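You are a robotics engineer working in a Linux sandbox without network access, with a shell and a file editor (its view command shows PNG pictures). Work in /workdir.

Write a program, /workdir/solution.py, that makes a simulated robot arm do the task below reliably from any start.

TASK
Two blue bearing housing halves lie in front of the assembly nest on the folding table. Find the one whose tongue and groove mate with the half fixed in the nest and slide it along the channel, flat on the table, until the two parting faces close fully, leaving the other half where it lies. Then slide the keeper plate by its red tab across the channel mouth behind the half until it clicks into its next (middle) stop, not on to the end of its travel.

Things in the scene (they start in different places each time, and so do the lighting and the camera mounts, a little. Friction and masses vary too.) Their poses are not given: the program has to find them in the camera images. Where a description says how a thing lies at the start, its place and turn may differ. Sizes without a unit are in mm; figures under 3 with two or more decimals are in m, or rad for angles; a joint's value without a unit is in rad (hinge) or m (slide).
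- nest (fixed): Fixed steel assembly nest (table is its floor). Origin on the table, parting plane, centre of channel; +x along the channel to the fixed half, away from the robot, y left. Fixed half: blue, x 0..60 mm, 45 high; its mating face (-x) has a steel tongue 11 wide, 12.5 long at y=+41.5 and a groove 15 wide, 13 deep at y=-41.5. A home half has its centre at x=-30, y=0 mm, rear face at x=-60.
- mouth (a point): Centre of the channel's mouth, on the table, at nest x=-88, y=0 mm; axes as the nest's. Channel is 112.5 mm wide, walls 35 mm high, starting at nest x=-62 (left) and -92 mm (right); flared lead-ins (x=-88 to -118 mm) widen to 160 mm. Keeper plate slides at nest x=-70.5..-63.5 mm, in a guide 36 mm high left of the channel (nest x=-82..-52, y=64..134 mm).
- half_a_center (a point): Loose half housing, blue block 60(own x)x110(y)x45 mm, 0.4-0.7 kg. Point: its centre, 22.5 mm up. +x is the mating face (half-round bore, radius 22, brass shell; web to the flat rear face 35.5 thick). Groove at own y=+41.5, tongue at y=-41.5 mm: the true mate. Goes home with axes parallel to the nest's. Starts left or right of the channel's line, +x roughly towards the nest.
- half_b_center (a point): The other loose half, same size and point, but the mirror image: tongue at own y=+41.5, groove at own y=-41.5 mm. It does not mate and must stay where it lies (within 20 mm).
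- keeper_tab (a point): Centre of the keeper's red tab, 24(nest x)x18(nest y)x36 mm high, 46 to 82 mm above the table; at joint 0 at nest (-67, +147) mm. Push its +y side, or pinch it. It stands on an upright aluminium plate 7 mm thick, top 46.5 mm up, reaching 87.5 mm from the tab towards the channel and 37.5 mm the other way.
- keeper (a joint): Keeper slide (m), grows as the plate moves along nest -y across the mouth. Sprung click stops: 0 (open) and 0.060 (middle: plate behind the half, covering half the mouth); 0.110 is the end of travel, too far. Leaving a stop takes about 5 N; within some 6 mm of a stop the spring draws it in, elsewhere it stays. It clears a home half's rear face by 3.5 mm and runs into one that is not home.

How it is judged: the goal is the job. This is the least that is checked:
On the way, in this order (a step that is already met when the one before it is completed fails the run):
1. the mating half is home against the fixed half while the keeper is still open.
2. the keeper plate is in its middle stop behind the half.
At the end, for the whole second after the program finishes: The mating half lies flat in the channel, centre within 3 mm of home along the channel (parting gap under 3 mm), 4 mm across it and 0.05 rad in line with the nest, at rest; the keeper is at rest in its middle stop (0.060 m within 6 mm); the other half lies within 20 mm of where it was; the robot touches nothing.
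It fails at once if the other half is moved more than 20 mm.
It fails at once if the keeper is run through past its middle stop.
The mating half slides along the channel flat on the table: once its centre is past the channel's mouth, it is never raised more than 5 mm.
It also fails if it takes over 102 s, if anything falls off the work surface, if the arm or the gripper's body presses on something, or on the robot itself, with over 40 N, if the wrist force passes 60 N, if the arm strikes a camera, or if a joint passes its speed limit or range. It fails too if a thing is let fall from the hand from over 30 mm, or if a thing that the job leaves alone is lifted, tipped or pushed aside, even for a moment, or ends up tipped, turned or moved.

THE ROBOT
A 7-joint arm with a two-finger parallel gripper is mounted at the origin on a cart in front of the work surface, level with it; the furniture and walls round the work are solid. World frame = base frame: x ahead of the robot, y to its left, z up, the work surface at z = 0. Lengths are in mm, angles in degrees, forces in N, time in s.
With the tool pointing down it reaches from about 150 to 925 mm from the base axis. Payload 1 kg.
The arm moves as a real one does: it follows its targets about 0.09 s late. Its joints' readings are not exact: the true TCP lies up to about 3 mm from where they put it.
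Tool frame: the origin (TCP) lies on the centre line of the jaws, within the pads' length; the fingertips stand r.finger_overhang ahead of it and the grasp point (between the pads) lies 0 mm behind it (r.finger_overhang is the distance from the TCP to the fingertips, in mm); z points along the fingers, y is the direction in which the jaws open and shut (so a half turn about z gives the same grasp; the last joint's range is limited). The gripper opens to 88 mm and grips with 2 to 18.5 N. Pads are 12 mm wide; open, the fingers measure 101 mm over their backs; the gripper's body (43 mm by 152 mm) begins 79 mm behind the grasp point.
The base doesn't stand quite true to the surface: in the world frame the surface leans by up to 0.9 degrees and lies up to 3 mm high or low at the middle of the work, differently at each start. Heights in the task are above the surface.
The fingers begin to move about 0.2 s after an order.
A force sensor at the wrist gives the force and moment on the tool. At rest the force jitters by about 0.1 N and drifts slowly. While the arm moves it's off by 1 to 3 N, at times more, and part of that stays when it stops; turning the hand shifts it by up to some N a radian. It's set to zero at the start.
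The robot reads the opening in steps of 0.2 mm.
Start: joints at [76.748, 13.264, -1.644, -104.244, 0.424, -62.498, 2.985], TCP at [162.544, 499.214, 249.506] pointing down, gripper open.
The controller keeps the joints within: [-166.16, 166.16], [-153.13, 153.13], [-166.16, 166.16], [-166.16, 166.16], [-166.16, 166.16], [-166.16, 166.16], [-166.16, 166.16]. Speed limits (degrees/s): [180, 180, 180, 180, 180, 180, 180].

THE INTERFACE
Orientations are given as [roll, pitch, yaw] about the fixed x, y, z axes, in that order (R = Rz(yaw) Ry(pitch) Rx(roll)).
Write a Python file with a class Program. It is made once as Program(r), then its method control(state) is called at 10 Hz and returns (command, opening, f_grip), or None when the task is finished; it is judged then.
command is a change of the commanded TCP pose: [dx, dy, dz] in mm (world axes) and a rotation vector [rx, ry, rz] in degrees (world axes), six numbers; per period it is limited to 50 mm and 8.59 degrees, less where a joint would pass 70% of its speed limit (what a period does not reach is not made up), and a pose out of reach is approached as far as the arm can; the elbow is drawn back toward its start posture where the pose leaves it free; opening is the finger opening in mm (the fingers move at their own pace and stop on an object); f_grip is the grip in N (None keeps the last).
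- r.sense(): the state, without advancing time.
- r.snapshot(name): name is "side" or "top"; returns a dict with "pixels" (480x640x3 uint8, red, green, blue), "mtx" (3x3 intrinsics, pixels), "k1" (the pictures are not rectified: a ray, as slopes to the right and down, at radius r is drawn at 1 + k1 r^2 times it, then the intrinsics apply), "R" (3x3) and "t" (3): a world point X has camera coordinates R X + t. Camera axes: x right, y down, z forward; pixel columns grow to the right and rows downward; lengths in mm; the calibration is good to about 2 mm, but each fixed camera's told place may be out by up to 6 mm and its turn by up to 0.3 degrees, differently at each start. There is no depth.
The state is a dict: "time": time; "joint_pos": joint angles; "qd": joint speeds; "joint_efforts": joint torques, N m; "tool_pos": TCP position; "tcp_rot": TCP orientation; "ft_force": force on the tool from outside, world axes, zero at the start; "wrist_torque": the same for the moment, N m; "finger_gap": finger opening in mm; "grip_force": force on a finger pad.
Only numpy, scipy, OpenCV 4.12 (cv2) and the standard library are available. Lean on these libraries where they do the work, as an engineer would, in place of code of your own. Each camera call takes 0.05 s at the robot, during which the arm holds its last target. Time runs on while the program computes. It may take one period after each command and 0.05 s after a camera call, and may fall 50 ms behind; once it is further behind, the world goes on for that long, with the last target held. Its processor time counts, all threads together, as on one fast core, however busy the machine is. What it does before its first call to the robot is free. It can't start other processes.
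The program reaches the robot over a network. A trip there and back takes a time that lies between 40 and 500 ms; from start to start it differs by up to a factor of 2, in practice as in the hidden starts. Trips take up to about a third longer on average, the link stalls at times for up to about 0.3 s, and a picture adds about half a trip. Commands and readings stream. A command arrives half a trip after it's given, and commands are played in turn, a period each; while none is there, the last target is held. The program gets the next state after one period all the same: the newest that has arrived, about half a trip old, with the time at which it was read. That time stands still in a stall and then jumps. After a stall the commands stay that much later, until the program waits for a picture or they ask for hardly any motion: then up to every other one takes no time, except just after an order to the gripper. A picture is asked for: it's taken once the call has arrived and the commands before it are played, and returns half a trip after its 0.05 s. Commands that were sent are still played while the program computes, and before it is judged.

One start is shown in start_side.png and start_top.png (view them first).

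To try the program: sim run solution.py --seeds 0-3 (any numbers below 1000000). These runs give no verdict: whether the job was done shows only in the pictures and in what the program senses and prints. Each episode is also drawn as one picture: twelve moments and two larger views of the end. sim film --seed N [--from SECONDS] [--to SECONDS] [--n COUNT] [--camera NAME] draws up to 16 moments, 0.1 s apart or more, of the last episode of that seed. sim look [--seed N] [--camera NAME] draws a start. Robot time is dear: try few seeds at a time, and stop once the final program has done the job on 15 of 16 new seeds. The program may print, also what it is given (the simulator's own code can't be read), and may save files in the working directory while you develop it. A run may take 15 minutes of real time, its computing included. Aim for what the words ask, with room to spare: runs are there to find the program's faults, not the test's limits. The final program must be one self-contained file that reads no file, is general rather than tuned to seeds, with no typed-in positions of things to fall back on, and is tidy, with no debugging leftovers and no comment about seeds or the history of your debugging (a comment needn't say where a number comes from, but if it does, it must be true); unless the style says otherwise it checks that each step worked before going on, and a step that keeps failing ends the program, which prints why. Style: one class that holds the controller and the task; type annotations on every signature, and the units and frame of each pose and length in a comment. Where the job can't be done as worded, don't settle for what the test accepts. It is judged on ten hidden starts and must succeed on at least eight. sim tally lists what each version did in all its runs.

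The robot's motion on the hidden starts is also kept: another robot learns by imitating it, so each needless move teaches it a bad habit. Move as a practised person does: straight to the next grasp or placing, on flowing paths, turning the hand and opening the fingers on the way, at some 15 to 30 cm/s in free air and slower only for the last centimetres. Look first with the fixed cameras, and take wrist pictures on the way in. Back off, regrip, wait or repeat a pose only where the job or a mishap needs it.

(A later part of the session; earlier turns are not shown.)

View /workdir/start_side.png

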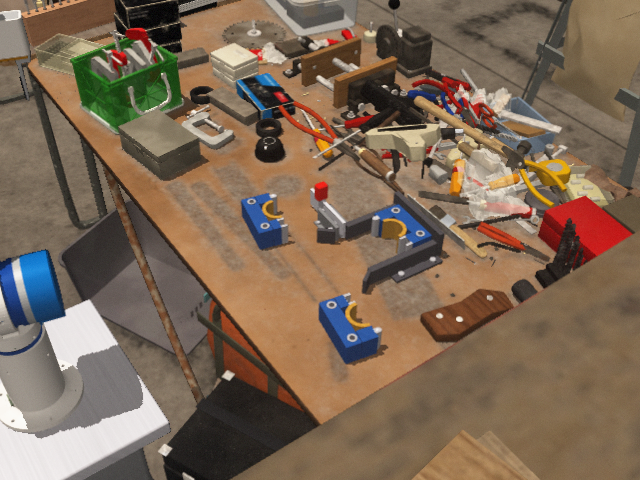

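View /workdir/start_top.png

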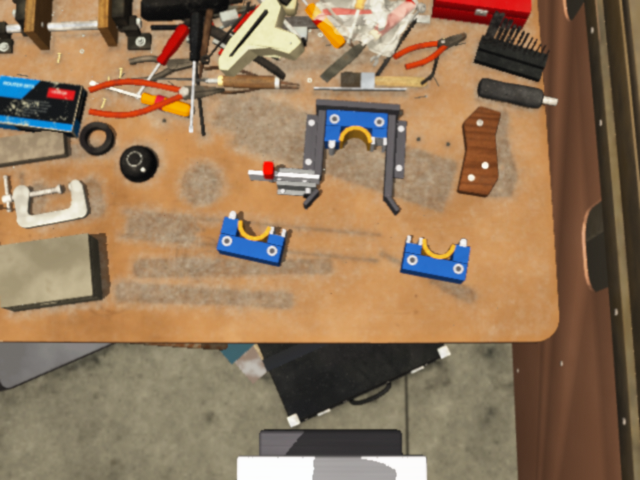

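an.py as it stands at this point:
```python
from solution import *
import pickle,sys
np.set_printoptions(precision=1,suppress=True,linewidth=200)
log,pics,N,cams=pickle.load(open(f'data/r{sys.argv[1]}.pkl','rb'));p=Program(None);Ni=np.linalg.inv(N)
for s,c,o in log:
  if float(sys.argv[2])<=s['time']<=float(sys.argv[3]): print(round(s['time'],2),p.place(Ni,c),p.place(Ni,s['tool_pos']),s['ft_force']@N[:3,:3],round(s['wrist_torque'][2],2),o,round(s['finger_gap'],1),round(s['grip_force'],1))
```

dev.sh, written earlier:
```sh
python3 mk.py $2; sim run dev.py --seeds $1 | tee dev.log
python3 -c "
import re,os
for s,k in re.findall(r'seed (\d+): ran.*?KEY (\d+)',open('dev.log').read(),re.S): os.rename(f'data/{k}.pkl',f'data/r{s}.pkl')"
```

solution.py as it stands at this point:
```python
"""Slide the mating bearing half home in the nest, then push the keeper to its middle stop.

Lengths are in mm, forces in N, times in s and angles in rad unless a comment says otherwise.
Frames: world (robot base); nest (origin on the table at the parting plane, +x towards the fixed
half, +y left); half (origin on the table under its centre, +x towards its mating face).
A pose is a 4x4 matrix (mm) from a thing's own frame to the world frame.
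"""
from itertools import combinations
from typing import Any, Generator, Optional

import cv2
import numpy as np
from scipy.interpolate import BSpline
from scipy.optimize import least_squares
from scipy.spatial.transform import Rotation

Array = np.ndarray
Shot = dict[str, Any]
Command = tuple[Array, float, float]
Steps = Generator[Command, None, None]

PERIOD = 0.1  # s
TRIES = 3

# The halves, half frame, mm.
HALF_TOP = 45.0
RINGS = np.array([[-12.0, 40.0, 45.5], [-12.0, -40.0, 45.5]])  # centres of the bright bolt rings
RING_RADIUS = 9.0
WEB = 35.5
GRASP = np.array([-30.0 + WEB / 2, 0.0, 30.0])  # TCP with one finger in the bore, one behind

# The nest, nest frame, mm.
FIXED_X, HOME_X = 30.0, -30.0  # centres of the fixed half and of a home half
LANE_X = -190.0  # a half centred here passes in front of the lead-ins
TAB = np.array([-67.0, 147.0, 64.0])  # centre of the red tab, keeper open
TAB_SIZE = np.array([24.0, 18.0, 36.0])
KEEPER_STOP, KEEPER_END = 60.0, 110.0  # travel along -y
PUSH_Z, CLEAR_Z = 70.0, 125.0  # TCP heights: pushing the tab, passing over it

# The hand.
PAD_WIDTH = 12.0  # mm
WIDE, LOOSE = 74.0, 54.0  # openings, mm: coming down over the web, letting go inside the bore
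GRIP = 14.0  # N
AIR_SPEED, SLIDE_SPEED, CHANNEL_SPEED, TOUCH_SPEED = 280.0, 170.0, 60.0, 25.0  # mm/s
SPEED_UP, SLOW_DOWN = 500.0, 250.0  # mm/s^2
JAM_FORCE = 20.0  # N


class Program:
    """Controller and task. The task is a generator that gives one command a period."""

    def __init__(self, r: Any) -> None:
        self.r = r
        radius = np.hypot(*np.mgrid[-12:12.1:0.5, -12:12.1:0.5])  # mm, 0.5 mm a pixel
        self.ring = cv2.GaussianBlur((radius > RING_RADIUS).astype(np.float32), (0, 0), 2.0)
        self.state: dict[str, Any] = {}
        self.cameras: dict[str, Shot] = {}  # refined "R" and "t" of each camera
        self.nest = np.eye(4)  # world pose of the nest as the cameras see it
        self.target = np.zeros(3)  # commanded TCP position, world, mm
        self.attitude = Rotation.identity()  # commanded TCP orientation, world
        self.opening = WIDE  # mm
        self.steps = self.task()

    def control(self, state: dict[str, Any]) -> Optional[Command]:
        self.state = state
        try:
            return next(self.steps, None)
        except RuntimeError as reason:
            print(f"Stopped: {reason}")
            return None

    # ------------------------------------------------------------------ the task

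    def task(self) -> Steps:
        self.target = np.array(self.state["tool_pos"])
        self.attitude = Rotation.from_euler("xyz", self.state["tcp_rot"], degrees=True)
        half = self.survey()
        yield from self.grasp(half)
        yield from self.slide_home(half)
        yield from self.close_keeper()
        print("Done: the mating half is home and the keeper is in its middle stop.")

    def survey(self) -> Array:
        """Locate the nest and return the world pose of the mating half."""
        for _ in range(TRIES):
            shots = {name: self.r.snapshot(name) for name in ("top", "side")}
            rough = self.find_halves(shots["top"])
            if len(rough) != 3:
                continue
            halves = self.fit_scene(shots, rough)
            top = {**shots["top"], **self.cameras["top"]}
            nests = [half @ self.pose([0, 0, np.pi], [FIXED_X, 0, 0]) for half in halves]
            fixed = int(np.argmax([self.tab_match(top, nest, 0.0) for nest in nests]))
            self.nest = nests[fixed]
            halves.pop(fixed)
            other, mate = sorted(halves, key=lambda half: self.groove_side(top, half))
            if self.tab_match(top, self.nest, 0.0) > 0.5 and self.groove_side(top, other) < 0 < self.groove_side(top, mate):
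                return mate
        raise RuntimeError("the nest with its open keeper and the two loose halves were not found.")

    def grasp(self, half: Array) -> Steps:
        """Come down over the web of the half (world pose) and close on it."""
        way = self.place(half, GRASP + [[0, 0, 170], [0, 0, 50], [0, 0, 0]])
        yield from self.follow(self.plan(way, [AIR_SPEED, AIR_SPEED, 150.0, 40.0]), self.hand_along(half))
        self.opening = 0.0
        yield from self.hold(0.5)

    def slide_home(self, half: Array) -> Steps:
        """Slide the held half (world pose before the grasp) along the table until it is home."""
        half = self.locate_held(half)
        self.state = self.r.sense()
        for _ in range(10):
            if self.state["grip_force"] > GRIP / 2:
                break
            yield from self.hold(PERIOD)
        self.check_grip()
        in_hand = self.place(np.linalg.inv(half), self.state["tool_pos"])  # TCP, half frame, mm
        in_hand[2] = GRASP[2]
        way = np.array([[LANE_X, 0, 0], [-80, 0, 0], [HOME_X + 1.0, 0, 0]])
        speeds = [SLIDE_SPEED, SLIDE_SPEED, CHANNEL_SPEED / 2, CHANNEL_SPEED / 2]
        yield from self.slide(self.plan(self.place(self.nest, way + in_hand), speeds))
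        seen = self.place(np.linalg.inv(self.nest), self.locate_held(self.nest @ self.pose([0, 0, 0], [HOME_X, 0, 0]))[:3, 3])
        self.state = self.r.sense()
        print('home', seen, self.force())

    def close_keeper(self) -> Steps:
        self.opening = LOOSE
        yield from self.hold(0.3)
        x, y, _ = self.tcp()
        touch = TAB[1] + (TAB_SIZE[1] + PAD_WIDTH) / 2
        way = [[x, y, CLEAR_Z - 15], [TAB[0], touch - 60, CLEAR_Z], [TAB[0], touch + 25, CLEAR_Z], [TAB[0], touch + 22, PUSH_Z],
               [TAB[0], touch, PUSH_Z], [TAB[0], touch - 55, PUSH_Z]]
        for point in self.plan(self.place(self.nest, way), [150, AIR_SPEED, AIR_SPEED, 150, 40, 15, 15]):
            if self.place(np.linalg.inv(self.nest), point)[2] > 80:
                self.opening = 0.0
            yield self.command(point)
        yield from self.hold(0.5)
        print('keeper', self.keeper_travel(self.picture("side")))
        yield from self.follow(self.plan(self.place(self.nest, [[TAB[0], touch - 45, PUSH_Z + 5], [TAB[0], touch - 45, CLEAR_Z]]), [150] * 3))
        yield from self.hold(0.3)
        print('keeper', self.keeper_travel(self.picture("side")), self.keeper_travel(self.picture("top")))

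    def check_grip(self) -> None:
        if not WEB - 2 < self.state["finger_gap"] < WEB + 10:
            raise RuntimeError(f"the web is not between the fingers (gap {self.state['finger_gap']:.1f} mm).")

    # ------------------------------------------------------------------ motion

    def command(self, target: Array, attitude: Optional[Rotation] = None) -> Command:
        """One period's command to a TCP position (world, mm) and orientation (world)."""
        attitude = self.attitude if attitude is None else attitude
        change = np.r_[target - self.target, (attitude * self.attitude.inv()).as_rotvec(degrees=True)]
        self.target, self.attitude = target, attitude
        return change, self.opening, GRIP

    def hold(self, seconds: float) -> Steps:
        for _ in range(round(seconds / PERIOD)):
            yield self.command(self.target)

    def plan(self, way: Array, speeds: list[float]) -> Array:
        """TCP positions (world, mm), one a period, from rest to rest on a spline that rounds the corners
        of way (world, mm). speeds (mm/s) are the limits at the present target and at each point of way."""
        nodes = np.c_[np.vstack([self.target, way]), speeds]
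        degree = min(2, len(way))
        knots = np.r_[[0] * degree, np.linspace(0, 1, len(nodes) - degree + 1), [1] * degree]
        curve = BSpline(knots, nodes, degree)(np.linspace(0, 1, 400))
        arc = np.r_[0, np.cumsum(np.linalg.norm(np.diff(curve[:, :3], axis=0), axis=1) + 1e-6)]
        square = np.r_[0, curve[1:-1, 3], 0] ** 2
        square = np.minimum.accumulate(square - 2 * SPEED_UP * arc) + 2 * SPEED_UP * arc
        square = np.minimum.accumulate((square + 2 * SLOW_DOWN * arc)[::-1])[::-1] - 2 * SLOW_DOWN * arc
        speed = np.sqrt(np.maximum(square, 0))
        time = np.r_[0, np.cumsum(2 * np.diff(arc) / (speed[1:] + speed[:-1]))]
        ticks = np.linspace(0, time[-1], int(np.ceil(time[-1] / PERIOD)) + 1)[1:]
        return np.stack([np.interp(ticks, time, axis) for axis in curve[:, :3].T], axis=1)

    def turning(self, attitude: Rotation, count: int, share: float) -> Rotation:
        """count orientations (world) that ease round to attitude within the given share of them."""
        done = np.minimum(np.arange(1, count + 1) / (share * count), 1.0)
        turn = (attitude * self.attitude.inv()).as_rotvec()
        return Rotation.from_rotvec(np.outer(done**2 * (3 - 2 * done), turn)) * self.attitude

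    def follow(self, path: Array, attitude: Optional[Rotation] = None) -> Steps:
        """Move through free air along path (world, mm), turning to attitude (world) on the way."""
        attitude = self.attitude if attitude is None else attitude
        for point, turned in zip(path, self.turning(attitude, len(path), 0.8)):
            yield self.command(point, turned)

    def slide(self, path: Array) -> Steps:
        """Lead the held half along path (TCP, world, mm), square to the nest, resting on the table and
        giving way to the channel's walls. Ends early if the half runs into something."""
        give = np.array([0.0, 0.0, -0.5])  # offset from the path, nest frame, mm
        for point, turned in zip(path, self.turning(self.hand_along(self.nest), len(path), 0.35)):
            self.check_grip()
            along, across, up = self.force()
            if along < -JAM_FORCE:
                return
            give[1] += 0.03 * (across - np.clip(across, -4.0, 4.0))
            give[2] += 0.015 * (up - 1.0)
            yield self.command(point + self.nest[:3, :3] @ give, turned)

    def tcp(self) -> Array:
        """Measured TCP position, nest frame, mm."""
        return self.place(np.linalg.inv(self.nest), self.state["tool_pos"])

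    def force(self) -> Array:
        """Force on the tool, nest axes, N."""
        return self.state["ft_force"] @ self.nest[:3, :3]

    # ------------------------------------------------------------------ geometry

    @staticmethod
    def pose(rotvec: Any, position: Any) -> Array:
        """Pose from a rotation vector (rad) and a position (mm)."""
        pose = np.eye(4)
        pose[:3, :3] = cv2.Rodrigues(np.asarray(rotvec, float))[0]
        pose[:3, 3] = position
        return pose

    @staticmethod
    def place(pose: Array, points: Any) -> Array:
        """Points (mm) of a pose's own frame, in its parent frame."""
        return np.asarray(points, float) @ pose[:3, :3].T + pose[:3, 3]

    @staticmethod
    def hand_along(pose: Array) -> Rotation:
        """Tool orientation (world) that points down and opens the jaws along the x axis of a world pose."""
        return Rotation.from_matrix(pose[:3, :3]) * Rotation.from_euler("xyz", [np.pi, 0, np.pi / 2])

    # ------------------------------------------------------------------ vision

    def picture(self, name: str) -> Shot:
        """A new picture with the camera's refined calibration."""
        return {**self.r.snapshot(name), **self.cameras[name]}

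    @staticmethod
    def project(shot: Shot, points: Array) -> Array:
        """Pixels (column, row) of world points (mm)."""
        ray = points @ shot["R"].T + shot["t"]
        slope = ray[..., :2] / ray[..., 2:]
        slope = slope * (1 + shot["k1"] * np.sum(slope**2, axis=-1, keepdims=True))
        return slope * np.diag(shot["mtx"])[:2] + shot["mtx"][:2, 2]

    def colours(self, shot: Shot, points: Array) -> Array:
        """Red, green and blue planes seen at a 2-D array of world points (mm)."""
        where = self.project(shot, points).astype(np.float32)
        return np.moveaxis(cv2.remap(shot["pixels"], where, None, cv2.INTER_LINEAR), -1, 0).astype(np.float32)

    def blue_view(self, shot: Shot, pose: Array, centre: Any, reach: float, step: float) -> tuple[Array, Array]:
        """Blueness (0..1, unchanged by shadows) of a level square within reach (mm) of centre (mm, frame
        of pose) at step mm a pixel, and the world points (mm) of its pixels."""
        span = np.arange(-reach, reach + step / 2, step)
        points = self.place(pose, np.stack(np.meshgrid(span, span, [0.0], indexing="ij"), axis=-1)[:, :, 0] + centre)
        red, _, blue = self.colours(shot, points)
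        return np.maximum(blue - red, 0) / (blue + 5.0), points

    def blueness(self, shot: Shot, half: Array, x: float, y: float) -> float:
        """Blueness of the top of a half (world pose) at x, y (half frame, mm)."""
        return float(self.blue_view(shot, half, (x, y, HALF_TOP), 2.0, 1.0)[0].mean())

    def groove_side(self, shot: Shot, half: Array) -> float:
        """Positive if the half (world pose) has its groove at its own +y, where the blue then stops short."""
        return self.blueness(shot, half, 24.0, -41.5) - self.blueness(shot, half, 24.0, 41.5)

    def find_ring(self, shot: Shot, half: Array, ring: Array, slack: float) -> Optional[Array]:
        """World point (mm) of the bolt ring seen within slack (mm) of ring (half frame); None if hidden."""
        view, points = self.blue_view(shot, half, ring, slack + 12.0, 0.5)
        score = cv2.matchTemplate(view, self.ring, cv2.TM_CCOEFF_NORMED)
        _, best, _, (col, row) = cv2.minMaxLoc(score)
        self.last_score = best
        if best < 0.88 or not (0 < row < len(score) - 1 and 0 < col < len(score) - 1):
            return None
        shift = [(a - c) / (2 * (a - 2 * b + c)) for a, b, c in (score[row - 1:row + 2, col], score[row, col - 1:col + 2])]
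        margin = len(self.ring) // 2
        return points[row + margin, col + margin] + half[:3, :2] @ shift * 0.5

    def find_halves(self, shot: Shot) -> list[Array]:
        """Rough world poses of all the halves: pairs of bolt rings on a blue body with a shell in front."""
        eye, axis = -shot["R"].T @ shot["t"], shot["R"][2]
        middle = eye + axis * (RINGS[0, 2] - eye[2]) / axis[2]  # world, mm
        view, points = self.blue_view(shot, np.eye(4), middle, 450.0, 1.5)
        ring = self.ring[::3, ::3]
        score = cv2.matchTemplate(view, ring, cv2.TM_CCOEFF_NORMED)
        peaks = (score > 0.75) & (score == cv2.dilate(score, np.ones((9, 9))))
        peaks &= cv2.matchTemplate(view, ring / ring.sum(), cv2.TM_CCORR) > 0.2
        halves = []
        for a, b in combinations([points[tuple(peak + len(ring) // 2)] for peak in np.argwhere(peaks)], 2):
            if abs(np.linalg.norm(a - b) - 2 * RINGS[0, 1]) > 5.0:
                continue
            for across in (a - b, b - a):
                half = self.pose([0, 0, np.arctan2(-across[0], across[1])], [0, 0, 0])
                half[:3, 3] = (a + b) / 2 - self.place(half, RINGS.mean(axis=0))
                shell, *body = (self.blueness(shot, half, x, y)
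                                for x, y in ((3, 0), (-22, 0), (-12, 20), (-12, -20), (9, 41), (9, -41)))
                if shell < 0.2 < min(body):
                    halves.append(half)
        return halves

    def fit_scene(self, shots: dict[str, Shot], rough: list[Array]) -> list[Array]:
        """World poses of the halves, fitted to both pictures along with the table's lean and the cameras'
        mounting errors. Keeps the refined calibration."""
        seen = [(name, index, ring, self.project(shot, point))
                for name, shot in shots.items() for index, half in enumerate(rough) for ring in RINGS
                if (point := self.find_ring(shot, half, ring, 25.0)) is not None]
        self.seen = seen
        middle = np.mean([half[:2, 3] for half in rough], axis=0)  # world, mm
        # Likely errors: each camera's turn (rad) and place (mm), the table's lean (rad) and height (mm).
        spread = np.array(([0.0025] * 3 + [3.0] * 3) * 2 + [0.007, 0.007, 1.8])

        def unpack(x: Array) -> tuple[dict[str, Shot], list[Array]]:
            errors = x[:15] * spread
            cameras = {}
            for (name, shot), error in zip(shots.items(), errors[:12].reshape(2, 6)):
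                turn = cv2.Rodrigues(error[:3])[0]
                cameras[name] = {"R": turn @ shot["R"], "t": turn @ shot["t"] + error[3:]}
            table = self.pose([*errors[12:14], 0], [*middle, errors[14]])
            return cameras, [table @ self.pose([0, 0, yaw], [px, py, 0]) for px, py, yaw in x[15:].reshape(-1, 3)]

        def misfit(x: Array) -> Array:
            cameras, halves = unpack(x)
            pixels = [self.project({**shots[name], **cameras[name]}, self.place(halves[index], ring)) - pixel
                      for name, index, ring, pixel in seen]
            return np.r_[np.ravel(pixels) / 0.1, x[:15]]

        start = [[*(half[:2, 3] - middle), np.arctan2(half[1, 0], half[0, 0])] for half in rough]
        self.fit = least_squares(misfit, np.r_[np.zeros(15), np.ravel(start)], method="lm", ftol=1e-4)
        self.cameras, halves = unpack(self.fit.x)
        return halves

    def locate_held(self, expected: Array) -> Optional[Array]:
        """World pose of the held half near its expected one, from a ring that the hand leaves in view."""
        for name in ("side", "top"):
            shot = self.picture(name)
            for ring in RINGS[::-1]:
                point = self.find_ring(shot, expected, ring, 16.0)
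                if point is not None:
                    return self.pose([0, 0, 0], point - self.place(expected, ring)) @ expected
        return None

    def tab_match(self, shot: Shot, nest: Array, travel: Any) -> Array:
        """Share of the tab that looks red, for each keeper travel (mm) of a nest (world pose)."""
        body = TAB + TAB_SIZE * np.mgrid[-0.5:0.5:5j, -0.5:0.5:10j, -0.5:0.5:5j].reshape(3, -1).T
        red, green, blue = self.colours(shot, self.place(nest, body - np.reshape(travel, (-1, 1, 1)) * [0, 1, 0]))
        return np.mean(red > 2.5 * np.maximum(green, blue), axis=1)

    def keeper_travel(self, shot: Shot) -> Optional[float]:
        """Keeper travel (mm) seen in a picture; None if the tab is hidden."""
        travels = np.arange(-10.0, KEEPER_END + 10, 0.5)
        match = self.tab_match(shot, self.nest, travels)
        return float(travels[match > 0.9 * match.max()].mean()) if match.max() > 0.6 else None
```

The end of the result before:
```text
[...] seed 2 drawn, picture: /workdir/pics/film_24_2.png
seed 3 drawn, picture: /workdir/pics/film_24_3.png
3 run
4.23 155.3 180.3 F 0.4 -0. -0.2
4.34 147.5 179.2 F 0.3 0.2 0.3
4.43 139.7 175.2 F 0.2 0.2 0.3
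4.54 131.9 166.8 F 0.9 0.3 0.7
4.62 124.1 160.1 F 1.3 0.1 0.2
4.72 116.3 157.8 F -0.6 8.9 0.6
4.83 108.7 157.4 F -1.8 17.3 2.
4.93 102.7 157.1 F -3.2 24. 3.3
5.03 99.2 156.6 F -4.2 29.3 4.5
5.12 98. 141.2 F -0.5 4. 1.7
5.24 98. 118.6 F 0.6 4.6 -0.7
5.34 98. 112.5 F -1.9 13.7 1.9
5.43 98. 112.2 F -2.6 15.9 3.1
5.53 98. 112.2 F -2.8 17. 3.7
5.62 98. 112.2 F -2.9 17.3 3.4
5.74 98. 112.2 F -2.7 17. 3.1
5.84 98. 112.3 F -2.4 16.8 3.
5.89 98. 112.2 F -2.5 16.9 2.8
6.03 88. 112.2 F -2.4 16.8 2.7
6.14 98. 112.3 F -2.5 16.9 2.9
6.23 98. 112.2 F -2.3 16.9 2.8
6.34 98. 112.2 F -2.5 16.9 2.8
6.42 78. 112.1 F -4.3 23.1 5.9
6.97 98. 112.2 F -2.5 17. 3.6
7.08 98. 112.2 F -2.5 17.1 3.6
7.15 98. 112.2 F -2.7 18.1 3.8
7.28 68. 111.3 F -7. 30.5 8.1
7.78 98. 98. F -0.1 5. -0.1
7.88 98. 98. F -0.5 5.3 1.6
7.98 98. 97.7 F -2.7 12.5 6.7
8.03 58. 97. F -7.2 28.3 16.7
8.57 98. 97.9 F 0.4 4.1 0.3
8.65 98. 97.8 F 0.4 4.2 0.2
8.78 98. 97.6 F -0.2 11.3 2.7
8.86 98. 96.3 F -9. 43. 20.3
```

```bash
cd /workdir; python3 - <<'E'
s=open('solution.py').read()
a=s.index('    def task(self)');b=s.index('    def survey(')
s=s[:a]+'''    def task(self) -> Steps:
        self.target = np.array(self.state["tool_pos"])
        self.attitude = Rotation.from_euler("xyz", self.state["tcp_rot"], degrees=True)
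        lookout = self.target  # the arm is out of the cameras' way here
        for _ in range(TRIES):
            half = yield from self.grasp(self.survey())
            if half is not None:
                break
            self.opening = WIDE
            yield from self.hold(0.4)
            yield from self.follow(self.plan([self.target + [0, 0, 200], lookout], [100.0, AIR_SPEED, AIR_SPEED]))
        else:
            raise RuntimeError("the web of the mating half could not be grasped.")
        yield from self.slide_home(half)
        yield from self.close_keeper()
        print("Done: the mating half is home and the keeper is in its middle stop.")

'''+s[b:]
a=s.index('    def grasp(');b=s.index('    # ------------------------------------------------------------------ motion')
s=s[:a]+'''    def grasp(self, half: Array) -> Generator[Command, None, Optional[Array]]:
        """Come down over the web of the half (world pose) and close on it. Returns its world pose once
        held, as the jaws may shift it, or None if the grasp failed."""
        way = self.place(half, GRASP + [[0, 0, 130], [0, 0, 30], [0, 0, 0]])
        path = self.plan(way, [AIR_SPEED, AIR_SPEED, 150.0, 60.0])
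        for index, command in enumerate(self.follow(path, self.hand_along(half))):
            yield command
            if self.force()[2] > JAM_FORCE:
                yield self.command(self.state["tool_pos"])
                return None
            if index == len(path) - 2:  # the fingers start late enough to close after the arm has arrived
                self.opening = 0.0
        yield from self.hold(0.4)
        half = self.locate_held(half)
        for _ in range(10):
            if self.holding():
                return half
            yield from self.hold(PERIOD)
        return None

    def slide_home(self, half: Array) -> Steps:
        """Slide the held half (world pose) over the table and up the channel until the faces close."""
        approach = [[LANE_X, 0, 0], [-80, 0, 0]]  # the half's centre, nest frame, mm
        speeds = [SLIDE_SPEED, SLIDE_SPEED, CHANNEL_SPEED]
        for _ in range(TRIES):
            in_hand = self.place(np.linalg.inv(half), self.state["tool_pos"])  # TCP, half frame, mm
            way = np.array(approach + [[HOME_X + SEAT, 0, 0]]) + [*in_hand[:2], GRASP[2]]
            yield from self.slide(self.plan(self.place(self.nest, way), speeds + [SEAT_SPEED]))
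            yield from self.hold(PERIOD)
            half = self.locate_held(self.nest @ self.pose([0, 0, 0], [*(self.tcp() - in_hand)[:2], 0]))
            x, y, _ = self.place(np.linalg.inv(self.nest), half[:3, 3])
            if x > HOME_X - CLOSED_GAP and abs(y) < 3.0:
                return
            approach, speeds = [[x - 25, 0, 0]], [CHANNEL_SPEED] * 2  # ease back and come in again
        raise RuntimeError(f"the half stays {HOME_X - x:.1f} mm short of home.")

    def close_keeper(self) -> Steps:
        """Let go of the half, pass over the tab and push it to the middle stop with the closed fingers."""
        self.opening = LOOSE
        yield self.command(self.state["tool_pos"])  # take the seating force off
        yield from self.hold(0.2)
        x, y, _ = self.tcp()
        touch = TAB[1] + (TAB_SIZE[1] + PAD_WIDTH) / 2  # TCP, nest y, mm
        way = [[x, y, CLEAR_Z - 15], [TAB[0], touch - 60, CLEAR_Z], [TAB[0], touch + 25, CLEAR_Z],
               [TAB[0], touch + 24, PUSH_Z], [TAB[0], touch, PUSH_Z], [TAB[0], touch - KEEPER_STOP, PUSH_Z]]
        speeds = [150.0, AIR_SPEED, AIR_SPEED, 170.0] + [PUSH_SPEED] * 3
        breakaway = 0.0  # greatest push felt, N
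        for point in self.plan(self.place(self.nest, way), speeds, braking=4 * BRAKING):
            if self.place(np.linalg.inv(self.nest), point)[2] > PUSH_Z:
                self.opening = 0.0
            yield self.command(point)
            breakaway = max(breakaway, self.force()[1])
        for _ in range(4):
            yield from self.hold(PERIOD)
            breakaway = max(breakaway, self.force()[1])
        try_count = 0
        while (travel := self.keeper_travel()) < KEEPER_STOP - IN_STOP and try_count <= TRIES:
            yield from self.press(travel, breakaway + 8.0 * (try_count := try_count + 1))
        y = self.tcp()[1]
        way = [[TAB[0], y + 15, PUSH_Z], [TAB[0], y + 15, CLEAR_Z]]
        yield from self.follow(self.plan(self.place(self.nest, way), [100.0, 150.0, AIR_SPEED]))
        if abs(travel - KEEPER_STOP) > IN_STOP:
            raise RuntimeError(f"the keeper stands at {travel:.1f} mm, not in its middle stop.")

    def press(self, travel: float, force: float) -> Steps:
        """Click the keeper in from travel (mm) with one brief press of about force (N).

        The ridge before a stop can hold far more than the arm's sideways spring gives at the stop. Pressing on
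        steadily would wind the arm up and throw the keeper through, so the press is withdrawn at once."""
        stop = self.tcp()[1] - (KEEPER_STOP - travel)  # TCP, nest y, mm
        beyond = max((min(force, PRESS_LIMIT) - self.force()[1]) / SIDE_STIFFNESS, 0.0)
        if self.force()[1] < LEAN_FORCE:  # not yet leaning on a ridge: just push on to the stop
            beyond = 0.0
        target = self.place(np.linalg.inv(self.nest), self.target)[1]
        for y in (min(stop, target - beyond), stop):
            yield self.command(self.place(self.nest, [TAB[0], y, PUSH_Z]))
        yield from self.hold(0.2)

    def holding(self) -> bool:
        return WEB - 2 < self.state["finger_gap"] < WEB + 10 and self.state["grip_force"] > GRIP / 3

'''+s[b:]
s=s.replace('def plan(self, way: Array, speeds: list[float]) -> Array:','def plan(self, way: Any, speeds: list[float], braking: float = BRAKING) -> Array:')
s=s.replace('2 * SLOW_DOWN * arc','2 * braking * arc').replace('SPEED_UP, SLOW_DOWN = 500.0, 250.0','SPEED_UP, BRAKING = 500.0, 300.0')
s=s.replace('''AIR_SPEED, SLIDE_SPEED, CHANNEL_SPEED, TOUCH_SPEED = 280.0, 170.0, 60.0, 25.0  # mm/s
''','''AIR_SPEED, SLIDE_SPEED, CHANNEL_SPEED, SEAT_SPEED, PUSH_SPEED = 280.0, 170.0, 55.0, 30.0, 100.0  # mm/s
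''').replace('JAM_FORCE = 20.0  # N','''JAM_FORCE = 25.0  # N
SEAT = 3.5  # mm commanded past home, which presses the faces together
CLOSED_GAP, IN_STOP = 1.5, 3.0  # mm, as seen: the faces count as closed, the keeper as in its stop
SIDE_STIFFNESS = 0.75  # N per mm of a brief sideways command
LEAN_FORCE, PRESS_LIMIT = 7.0, 52.0  # N on the tab: held by a ridge, hardest press''')
a=s.index('    def slide(self');b=s.index('    def tcp(')
s=s[:a]+'''    def slide(self, path: Array) -> Steps:
        """Lead the held half along path (TCP, world, mm), square to the nest and resting lightly on the table.
        The arm is soft enough sideways for the walls to guide it. Ends early if the half runs into something."""
        rise = -0.3  # mm above the path
        for point, turned in zip(path, self.turning(self.hand_along(self.nest), len(path), 0.35)):
            if self.state["finger_gap"] < WEB - 2:
                raise RuntimeError("the half slipped out of the fingers.")
            yield self.command(point + [0, 0, rise], turned)
            along, _, up = self.force()
            if along < -JAM_FORCE and up < -along:
                yield self.command(self.state["tool_pos"])
                return
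            rise = float(np.clip(rise + 0.015 * (up + 1.0), -1.0, 2.0))

'''+s[b:]
s=s.replace('''        """A new picture with the camera's refined calibration."""
        return {**self.r.snapshot(name), **self.cameras[name]}''','''        """A new picture with the camera's refined calibration. Also renews the state."""
        shot = {**self.r.snapshot(name), **self.cameras[name]}
        self.state = self.r.sense()
        return shot''')
s=s.replace('''def locate_held(self, expected: Array) -> Optional[Array]:
        """World pose of the held half near its expected one, from a ring that the hand leaves in view."""''','''def locate_held(self, expected: Array) -> Array:
        """World pose of the held half: the expected one, corrected by a ring that the hand leaves in view."""''').replace('''@ expected
        return None''','''@ expected
        return expected''')
a=s.index('    def keeper_travel(')
s=s[:a]+'''    def keeper_travel(self) -> float:
        """Keeper travel (mm) in a new picture."""
        travels = np.arange(-10.0, KEEPER_END + 10, 0.5)
        for name in ("side", "top", "side"):
            match = self.tab_match(self.picture(name), self.nest, travels)
            if match.max() > 0.5:
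                return float(travels[match > 0.9 * match.max()].mean())
        raise RuntimeError("the keeper's tab cannot be seen.")
'''
s=s.replace('''            half = self.locate_held(self.nest @ self.pose([0, 0, 0], [*(self.tcp() - in_hand)[:2], 0]))
''','''            reached = self.place(np.linalg.inv(self.nest), self.target) - in_hand
            half = self.locate_held(self.nest @ self.pose([0, 0, 0], [*reached[:2], 0]))
''')
open('solution.py','w').write(s)
E
cat > f_log.py <<'E'
    def locate_held(s,e):
        h=super().locate_held(e);print('held',round(s.state['time'],1),(np.linalg.inv(e)@h)[:2,3],(np.linalg.inv(s.nest)@h)[:2,3],round(s.last_score,2),'F',s.force(),'gap',s.state['finger_gap']);return h
    def keeper_travel(s):
        q=super().keeper_travel();print('q',round(s.state['time'],1),q,'contact',round(s.tcp()[1]+q,1),s.force());return q
    def press(s,q,f):
        print('press',round(f,1));yield from super().press(q,f)
E
cat > fin.py <<'E'
from solution import *
import pickle,sys
np.set_printoptions(precision=2,suppress=True,linewidth=200)
T=[]
for sd in sys.argv[1:]:
    log,pics,N,cams=pickle.load(open(f'data/r{sd}.pkl','rb'));p=Program(None);Ni=np.linalg.inv(N);p.nest=N
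    sh=lambda i:{**pics[i][2],**cams[pics[i][0]]}
    H=N@p.pose([0,0,0],[-30,0,0]);R=[p.find_ring(sh(-1),H,r,10) for r in RINGS]
    out='hidden'
    if all(r is not None for r in R):
        R=p.place(Ni,R);out=f'gap {-42-R[:,0].mean():.2f} y {R[:,1].mean():.2f} yaw {np.degrees((R[1,0]-R[0,0])/80):.2f}'
    top=sh(0);B=[h for h in p.find_halves(top) if p.groove_side(top,h)<0][0]
    mv=[np.linalg.norm(a-b) for r in RINGS for i,j in((0,-2),(1,-1)) if (a:=p.find_ring(sh(i),B,r,10)) is not None and (b:=p.find_ring(sh(j),B,r,10)) is not None]
    tr=np.arange(-10,120,.5);m=p.tab_match(sh(-1),N,tr)
    S=[(p.place(Ni,s['tool_pos']),s['ft_force']@N[:3,:3]) for s,c,o in log if o==0 and 33<s['finger_gap']<46 and s['grip_force']>5]
    P=np.array([a for a,b in S]);F=np.array([b for a,b in S]);ch=P[:,0]>-100
    print(sd,out,'q',tr[m>.9*m.max()].mean(),round(m.max(),2),'other moved',np.round(max(mv),2) if mv else None,'| slide F min',F.min(0),'max',F.max(0),'chan Fz',F[ch,2].mean().round(1),'z',np.array([P[:,2].min(),P[:,2].max()]),'endF',log[-1][0]['ft_force'])
    uv=p.project(sh(-1),p.place(N,[-50,20,30])).astype(int);im=sh(-1)['pixels'][uv[1]-90:uv[1]+70,uv[0]-110:uv[0]+90,::-1]
    im=cv2.resize(im,None,fx=2,fy=2,interpolation=cv2.INTER_CUBIC);cv2.putText(im,sd,(5,20),0,.7,(255,255,255),2);T.append(im)
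while len(T)%4:T.append(T[0]*0)
cv2.imwrite('ends.png',np.vstack([np.hstack(T[i:i+4]) for i in range(0,len(T),4)]))
E
bash dev.sh 0-3 f_log.py; python3 fin.py 0 1 2 3
```

```text
seed 0: ran (17.45 s, 0.1 s of it while the program computed)
  peaks (forces smoothed over 0.04 s; joint_speed as a share of its limit): {'wrist_N': 20.89, 'joint_speed': 0.34}
  printed:
    held 5.6 [-0.25 -0.17] [-191.78 -146.74] 0.98 F [ 0.81 -0.41 -3.84] gap 36.6
    held 9.5 [-3.67 -0.21] [-30.17  -0.21] 0.97 F [-9.83  0.74  7.33] gap 36.8
    q 13.3 45.5 contact 158.3 [ 0.49 13.35 -4.88]
    press 27.6
    q 14.2 62.5 contact 158.6 [-0.93  1.16  0.06]
    Done: the mating half is home and the keeper is in its middle stop.
    KEY 112774228
seed 1: ran (18.77 s, 0.11 s of it while the program computed)
  peaks (forces smoothed over 0.04 s; joint_speed as a share of its limit): {'wrist_N': 53.98, 'joint_speed': 0.32}
  printed:
    held 4.6 [-0.17 -0.02] [-185.41  164.  ] 0.98 F [ 1.46  0.38 -2.85] gap 36.6
    held 8.5 [-4.22 -0.53] [-30.73  -0.53] 0.98 F [-11.59  -0.88   5.38] gap 35.8
    q 12.1 6.0 contact 157.5 [-7.98 46.95  7.16]
    press 56.2
    q 12.9 6.25 contact 157.7 [-8.94 51.87  8.48]
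    press 64.2
    q 13.8 6.0 contact 157.5 [-8.91 51.36  8.82]
    press 72.2
    q 14.6 6.0 contact 157.4 [-8.79 51.18  8.16]
    press 80.2
    q 15.4 6.0 contact 157.4 [-8.65 51.69  8.06]
    Stopped: the keeper stands at 6.0 mm, not in its middle stop.
    KEY 106387593
seed 2: ran (16.5 s, 0.1 s of it while the program computed)
  peaks (forces smoothed over 0.04 s; joint_speed as a share of its limit): {'wrist_N': 30.57, 'joint_speed': 0.28}
  printed:
    held 4.7 [ 0.34 -0.38] [-193.27  166.7 ] 0.95 F [-3.1   0.45  1.61] gap 37.2
    held 8.7 [-3.75  0.45] [-30.26   0.44] 0.96 F [-9.82  1.76  6.16] gap 37.00000000000001
    q 12.4 45.75 contact 156.7 [-1.71 12.44  2.7 ]
    press 32.0
    q 13.2 60.75 contact 157.3 [ 1.3   4.07 -2.19]
    Done: the mating half is home and the keeper is in its middle stop.
    KEY 116151813
seed 3: ran (16.95 s, 0.1 s of it while the program computed)
  peaks (forces smoothed over 0.04 s; joint_speed as a share of its limit): {'wrist_N': 20.39, 'joint_speed': 0.31}
  printed:
    held 4.8 [-0.11  0.1 ] [-187.73  165.44] 0.98 F [ 0.77 -0.11 -2.35] gap 35.4
    held 8.9 [-3.26  0.85] [-29.77   0.85] 0.98 F [-8.52  1.56  2.88] gap 35.4
    q 12.7 46.0 contact 161.2 [-1.37 16.54 -2.19]
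    press 29.9
    q 13.6 63.75 contact 162.4 [-0.19 -0.04 -0.66]
    Stopped: the keeper stands at 63.8 mm, not in its middle stop.
    KEY 109568141
seed 0 drawn, picture: /workdir/pics/film_28_0.png
seed 1 drawn, picture: /workdir/pics/film_28_1.png
seed 2 drawn, picture: /workdir/pics/film_28_2.png
seed 3 drawn, picture: /workdir/pics/film_28_3.png
4 run
0 gap 0.11 y 0.19 yaw 0.05 q 62.75 0.76 other moved 0.02 | slide F min [-6.73 -3.04 -5.29] max [0.56 0.91 6.17] chan Fz 2.4 z [29.87 30.09] endF [-0.84 -0.05 -0.05]
1 gap 2.48 y -0.61 yaw 2.53 q 5.25 0.8 other moved 0.03 | slide F min [-14.28  -2.91  -5.42] max [ 1.61  6.48 15.85] chan Fz 0.9 z [29.77 30.21] endF [-0.33 -0.1  -0.35]
2 gap 0.04 y 0.57 yaw -0.07 q 60.25 0.79 other moved 0.18 | slide F min [-2.66 -1.73 -5.55] max [0.43 1.5  0.5 ] chan Fz -1.9 z [29.27 30.72] endF [0.64 0.16 0.11]
3 gap -0.22 y 0.87 yaw -0.09 q 63.5 0.8 other moved 0.02 | slide F min [-1.16 -1.13 -7.08] max [ 1.08  3.08 -2.47] chan Fz -5.8 z [29.61 30.37] endF [-0.07  0.75  0.33]
```

```bash
cd /workdir; python3 an.py 1 4.5 12.2; echo; python3 an.py 3 11 14; echo;  python3 an.py 0 11.5 14.5;  python3 -c "
import pickle,cv2,numpy as np
log,pics,N,cams=pickle.load(open('data/r1.pkl','rb'))
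f=lambda x,y0,x0:cv2.resize((255*(x['pixels'][y0:y0+130,x0:x0+160,::-1]/255)**.7).astype('uint8'),None,fx=4,fy=4,interpolation=cv2.INTER_CUBIC)
cv2.imwrite('z1.png',np.hstack([f(pics[3][2],160,270),f(pics[4][2],160,270),f(pics[-2][2],120,240)]))"
```

View /workdir/z1.png

```text
4.64 [-197.5  152.6   29.7] [-197.1  162.1   30. ] [ 1.6  0.4 -3.5] 0.02 0.0 36.6 12.7
4.73 [-197.6  140.8   29.6] [-197.2  162.    30. ] [ 1.3  0.5 -3.7] 0.01 0.0 36.6 12.7
4.85 [-197.5  124.9   29.6] [-197.5  161.9   30. ] [ 1.1  1.2 -3.5] 0.03 0.0 36.6 12.6
4.95 [-197.   108.5   29.6] [-197.8  160.8   30. ] [-0.2  2.4 -2.1] 0.03 0.0 36.4 12.6
5.04 [-195.9   92.3   29.6] [-197.8  155.6   29.9] [-0.3  3.2 -2.1] 0.05 0.0 36.2 12.6
5.14 [-194.2   76.3   29.6] [-197.7  145.7   30. ] [ 0.6  1.3 -0.9] 0.02 0.0 36.2 12.8
5.26 [-191.8   60.7   29.5] [-197.3  134.5   30. ] [ 0.2  5.4 -2.4] 0.02 0.0 36.2 12.6
5.36 [-188.4   45.6   29.5] [-196.9  118.5   30. ] [ 0.   2.5 -0.3] 0.03 0.0 36.2 12.6
5.45 [-183.6   31.3   29.5] [-196.5  102.7   30.1] [ 0.9  1.5 -4.2] 0.05 0.0 36.2 12.8
5.54 [-177.1   18.5   29.5] [-196.4   86.9   30.1] [ 1.2  1.  -2.6] 0.04 0.0 36.2 12.8
5.63 [-168.4    8.1   29.5] [-195.5   72.8   30.1] [ 0.5  3.5 -2.1] 0.06 0.0 36.2 12.6
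5.76 [-157.6    1.8   29.4] [-192.    53.8   30.1] [-0.8  3.4 -2.1] 0.06 0.0 36.2 12.5
5.86 [-146.3    0.    29.4] [-188.3   39.2   30.1] [-0.5  3.1 -0.8] 0.04 0.0 36.0 12.7
5.91 [-135.9    0.    29.4] [-185.9   31.9   30.1] [-1.7  4.  -1.8] 0.06 0.0 36.0 12.8
6.04 [-126.5    0.    29.5] [-177.6   14.3   30.1] [-2.8  2.4  1.7] 0.02 0.0 35.8 13.0
6.16 [-117.9    0.    29.6] [-167.8    5.3   30. ] [-7.5  6.5  9.8] 0.02 0.0 35.8 13.7
6.25 [-110.1    0.    29.9] [-160.1    1.4   29.8] [-12.1   6.4  15.5] -0.01 0.0 35.8 13.9
6.36 [-102.8    0.    30.1] [-151.3   -1.1   29.8] [-14.3   4.3  15.8] -0.01 0.0 35.8 13.9
6.45 [-96.2   0.   30.3] [-142.    -2.5   29.8] [-10.6   1.7  10.7] -0.01 0.0 35.8 13.9
6.54 [-90.    0.   30.4] [-131.1   -3.2   29.9] [-6.2  1.   4.5] -0.02 0.0 35.8 13.9
6.65 [-84.2   0.   30.5] [-120.9   -3.3   29.9] [-5.7 -0.3  3.4] -0.0 0.0 35.8 14.0
6.75 [-78.8   0.   30.5] [-112.8   -3.2   30. ] [-3.6  0.1  1. ] 0.0 0.0 35.8 14.0
6.85 [-73.8   0.   30.4] [-103.2   -2.5   30.1] [-0.7  0.5 -5.2] -0.01 0.0 35.8 14.0
6.95 [-69.1   0.   30.4] [-95.1  -2.2  30.2] [-1.9 -1.5 -5.1] 0.01 0.0 35.8 14.1
7.06 [-64.6   0.   30.3] [-89.   -2.3  30.2] [-1.9 -2.8 -5.4] 0.01 0.0 35.8 14.1
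7.13 [-60.5   0.   30.2] [-85.   -2.2  30.2] [-3.3 -2.4 -4.7] -0.03 0.0 35.8 14.1
7.24 [-56.5   0.   30.2] [-81.3  -2.   30. ] [-6.9 -2.9 -1. ] -0.09 0.0 35.8 14.5
7.36 [-52.8   0.   30.3] [-77.7  -2.   29.9] [-11.6  -1.4   4. ] -0.17 0.0 35.8 14.6
7.46 [-49.3   0.   30.4] [-73.6  -1.9  29.9] [-10.3  -1.5   3.9] -0.17 0.0 35.8 14.7
7.56 [-45.9   0.   30.5] [-69.3  -1.9  29.9] [-11.5  -1.4   4. ] -0.17 0.0 35.8 14.7
7.65 [-42.7   0.   30.5] [-65.5  -1.9  29.9] [-11.1  -1.8   4. ] -0.17 0.0 35.8 14.7
7.75 [-39.7   0.   30.6] [-61.5  -1.9  29.9] [-11.1  -2.    4.1] -0.18 0.0 35.8 14.7
7.86 [-38.2   0.   30.7] [-57.5  -1.9  29.9] [-10.8  -1.1   2.8] -0.17 0.0 35.8 14.7
7.96 [-38.2   0.   30.7] [-53.9  -1.9  29.9] [-9.8 -1.1  2.8] -0.18 0.0 35.8 14.7
8.01 [-44.7  -1.9  29.9] [-52.2  -1.9  29.9] [-10.4  -1.1   2.7] -0.18 54.0 35.8 14.7
8.58 [-44.7  -1.9  29.9] [-44.7  -1.9  29.9] [-11.7  -0.9   5.4] -0.18 54.0 35.8 14.8
8.66 [-44.7  -1.9  29.9] [-44.7  -1.9  29.9] [-11.7  -0.9   5.4] -0.18 54.0 35.8 14.8
8.78 [-44.7  -1.9  32.3] [-44.7  -1.9  29.9] [-11.7  -0.4   5.6] -0.18 54.0 35.8 14.8
8.87 [-44.8  -1.7  39.3] [-44.7  -2.   29.9] [-5.9 -0.1  2.4] -0.25 54.0 35.8 14.7
8.99 [-44.9  -0.9  51.1] [-42.5  -1.5  30.4] [ 0.4  0.  -0.2] -0.0 54.0 42.0 0.0
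9.1 [-45.5   1.8  67.4] [-41.7  -0.4  30.9] [ 0.1  0.1 -0.2] -0.01 54.0 52.6 0.0
9.2 [-47.    8.7  87.4] [-42.1  -0.8  32.8] [0.6 0.3 0.2] 0.0 0.0 53.8 0.0
9.28 [-50.2  23.8 106.6] [-43.1  -1.1  37.1] [0.5 0.3 0.2] 0.0 0.0 54.0 0.0
9.39 [-55.3  47.6 117.1] [-45.   -1.   44.8] [-0.3  0.2 -1.1] -0.0 0.0 54.0 0.0
9.49 [-60.5  74.  120.6] [-45.8  -0.4  58.2] [-0.1  0.6 -1.3] 0.0 0.0 54.0 0.0
9.6 [-64.3 100.1 123.2] [-46.3   4.4  78.2] [-0.3  1.   0.5] -0.01 0.0 54.0 0.0
9.68 [-66.4 124.9 124.6] [-47.7  12.9  94.9] [ 1.  -0.9  0.3] -0.01 0.0 53.2 0.0
9.78 [-67.  147.7 125. ] [-49.8  30.  112.3] [ 0.5 -1.1  1.9] -0.0 0.0 39.6 0.0
9.89 [-67.  167.5 122.1] [-54.7  56.9 121.6] [ 0.4 -0.7  0.5] -0.0 0.0 20.0 0.0
9.99 [-67.  181.8 113.1] [-60.   83.8 124.4] [ 0.5  0.6 -0.9] 0.0 0.0 3.8 0.0
10.1 [-67.  186.5  99.7] [-63.4 111.7 126.4] [ 2.  -0.   0.1] -0.0 0.0 0.4 0.0
10.19 [-67.  185.8  87.1] [-64.9 133.8 127.1] [0.3 1.2 1.7] -0.01 0.0 0.4 0.0
10.3 [-67.  182.9  76.4] [-66.5 157.  126.3] [ 1.8 -1.3  0.7] 0.0 0.0 0.4 0.0
10.4 [-67.  175.6  70.1] [-65.9 174.4 121.1] [ 0.5  0.1 -0.1] -0.0 0.0 0.4 0.0
10.47 [-67.  165.9  70. ] [-64.6 182.3 114.3] [0.7 0.2 0.6] 0.0 0.0 0.4 0.0
10.57 [-67.  156.1  70. ] [-65.5 186.3  98.6] [ 0.3  0.7 -0.7] -0.01 0.0 0.4 0.0
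10.65 [-67.  146.4  70. ] [-66.5 185.8  88.2] [ 0.5  0.2 -0.7] 0.0 0.0 0.4 0.0
10.79 [-67.  136.7  70. ] [-67.2 180.4  73.8] [-0.1  1.4 -0.2] -0.0 0.0 0.4 0.0
10.9 [-67. 127.  70.] [-67.4 171.8  69.9] [0.2 0.8 0.7] 0.0 0.0 0.4 0.0
11.0 [-67.  117.3  70. ] [-67.  161.9  69.3] [ 0.1 -0.5  0.4] 0.0 0.0 0.4 0.0
11.1 [-67.  107.5  70. ] [-67.  157.6  69.4] [-1.  13.5 -0.5] -0.06 0.0 0.4 6.6
11.18 [-67. 102.  70.] [-67.  157.3  69.4] [-1.9 20.4  0.8] -0.12 0.0 0.4 10.0
11.27 [-67. 102.  70.] [-67.  157.   69.5] [-2.9 27.3  1.8] -0.18 0.0 0.4 13.6
11.38 [-67. 102.  70.] [-67.1 151.9  69.5] [-4.5 33.3  2.7] -0.28 0.0 0.4 18.3
11.47 [-67. 102.  70.] [-67.1 151.7  69.5] [-5.8 40.2  5.2] -0.27 0.0 0.4 20.1
11.6 [-67. 102.  70.] [-67.1 151.6  69.5] [-8.4 48.2  7.6] -0.33 0.0 0.4 24.0
11.69 [-67.   95.3  70. ] [-67.1 151.5  69.6] [-8.1 47.7  7.1] -0.33 0.0 0.4 23.8

11.01 [-67.  146.3  70. ] [-65.  186.7 101.2] [ 0.5  0.5 -0.2] 0.01 0.0 0.4 0.0
11.08 [-67.  136.6  70. ] [-66.  186.4  90.6] [-0.3  1.1 -1.3] -0.0 0.0 0.4 0.0
11.26 [-67.  126.9  70. ] [-67.1 179.5  73. ] [-0.   0.4 -0.6] 0.0 0.0 0.4 0.0
11.34 [-67.  117.2  70. ] [-67.3 172.5  70.3] [-0.4 -0.1  0. ] -0.0 0.0 0.4 0.0
11.45 [-67.  107.5  70. ] [-67.1 162.8  69.5] [-1.   0.2 -0.1] 0.0 0.0 0.4 0.0
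11.56 [-67. 102.  70.] [-67.1 160.6  69.7] [-1.  15.1 -2. ] -0.01 0.0 0.4 7.4
11.65 [-67. 102.  70.] [-67.1 160.1  69.7] [-1.3 21.9 -2. ] -0.04 0.0 0.4 11.1
11.76 [-67. 102.  70.] [-67.2 141.3  69.6] [ 1.   3.5 -3.4] -0.01 0.0 0.4 1.9
11.84 [-67. 102.  70.] [-67.2 128.   69.6] [ 0.5  4.1 -3.6] -0.01 0.0 0.4 1.8
11.92 [-67. 102.  70.] [-67.2 118.9  69.8] [ 0.9  3.5 -2.2] -0.01 0.0 0.4 1.7
12.03 [-67.   84.1  70. ] [-67.2 115.4  69.9] [-1.2 15.5 -2.3] 0.0 0.0 0.4 7.8
12.72 [-67.  101.2  70. ] [-67.2 115.2  69.9] [-1.4 16.6 -2.2] -0.03 0.0 0.4 8.2
12.81 [-67.  101.2  70. ] [-67.2 115.2  69.9] [-1.3 16.6 -2.1] -0.03 0.0 0.4 8.2
12.91 [-67.  101.2  70. ] [-67.3 115.2  69.9] [-1.3 16.6 -2.2] -0.03 0.0 0.4 8.2
13.03 [-67.  103.5  70.6] [-67.2 114.9  69.9] [-2.2 22.2 -0.6] -0.04 0.0 0.4 10.4
13.72 [-67.  108.1  76.2] [-66.8  99.3  71.2] [-0.3 -0.1 -0.3] 0.0 0.0 0.4 0.0
13.82 [-67.  111.4  88.1] [-66.8  99.8  71.2] [-0.  -0.4 -0.1] -0.0 0.0 0.4 0.0
13.88 [-67.  112.9 101.3] [-66.7 100.3  71.2] [-0.2 -0.2 -0.2] 0.0 0.0 0.4 0.0
13.99 [-67.  113.4 111.7] [-66.7 101.   71.2] [-0.3 -0.1 -0.1] -0.0 0.0 0.4 0.0

11.51 [-67.  165.7  70. ] [-65.8 174.7 120.7] [ 0.   0.  -1.1] -0.01 0.0 0.4 0.0
11.63 [-67. 156.  70.] [-65.7 185.8 104.9] [-0.  -0.2  1.5] -0.0 0.0 0.4 0.0
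11.74 [-67.  146.3  70. ] [-66.2 186.1  89.9] [ 0.7 -1.4  0.2] 0.01 0.0 0.4 0.0
11.84 [-67.  136.6  70. ] [-67.1 183.5  78.4] [-0.5 -0.4  0.1] 0.0 0.0 0.4 0.0
11.91 [-67.  126.9  70. ] [-67.3 179.4  73.1] [0.6 0.2 0.4] -0.0 0.0 0.4 0.0
12.05 [-67.  117.2  70. ] [-67.5 166.5  68.9] [-0.2  0.4 -1. ] -0.0 0.0 0.4 0.0
12.15 [-67.  107.5  70. ] [-67.3 158.6  69.2] [ 0.5  7.1 -2.6] -0.01 0.0 0.4 3.6
12.23 [-67. 102.  70.] [-67.3 158.1  69.4] [ 2.3 13.8 -7.2] -0.04 0.0 0.4 6.7
12.31 [-67. 102.  70.] [-67.4 157.7  69.5] [ 3.6 19.6 -9.5] -0.07 0.0 0.4 9.6
12.43 [-67. 102.  70.] [-67.9 138.3  69.7] [-0.2  3.7 -0.9] -0.03 0.0 0.4 1.8
12.54 [-67. 102.  70.] [-67.8 122.4  69.7] [-0.3  4.4 -1.3] -0.02 0.0 0.4 1.7
12.62 [-67. 102.  70.] [-67.7 113.4  69.7] [-1.5 10.1 -1.6] -0.04 0.0 0.4 6.1
12.74 [-67.   83.1  70. ] [-67.8 112.7  69.8] [ 0.1 14.2 -5. ] -0.05 0.0 0.4 7.1
13.38 [-67.   98.3  70. ] [-67.8 112.8  69.8] [ 0.5 13.4 -4.9] -0.05 0.0 0.4 6.5
13.51 [-67.   98.3  70. ] [-67.9 112.8  69.8] [ 0.5 13.3 -4.9] -0.06 0.0 0.4 6.5
13.61 [-67.   98.3  70. ] [-67.8 112.8  69.8] [ 0.5 13.4 -4.8] -0.05 0.0 0.4 6.5
13.64 [-67.  100.7  70.5] [-67.8 112.7  69.8] [ 0.1 14.  -4.5] -0.06 0.0 0.4 6.8
14.25 [-67.  105.4  76.1] [-66.6  96.1  70.8] [-0.5  0.4  0.1] -0.0 0.0 0.4 0.1
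14.33 [-67.  108.7  88. ] [-66.4  96.2  70.7] [-0.3  0.1  0.1] -0.0 0.0 0.4 0.0
14.48 [-67.  110.3 101.3] [-66.5  96.6  70.6] [-0.3  0.1  0.1] 0.01 0.0 0.4 0.0
```

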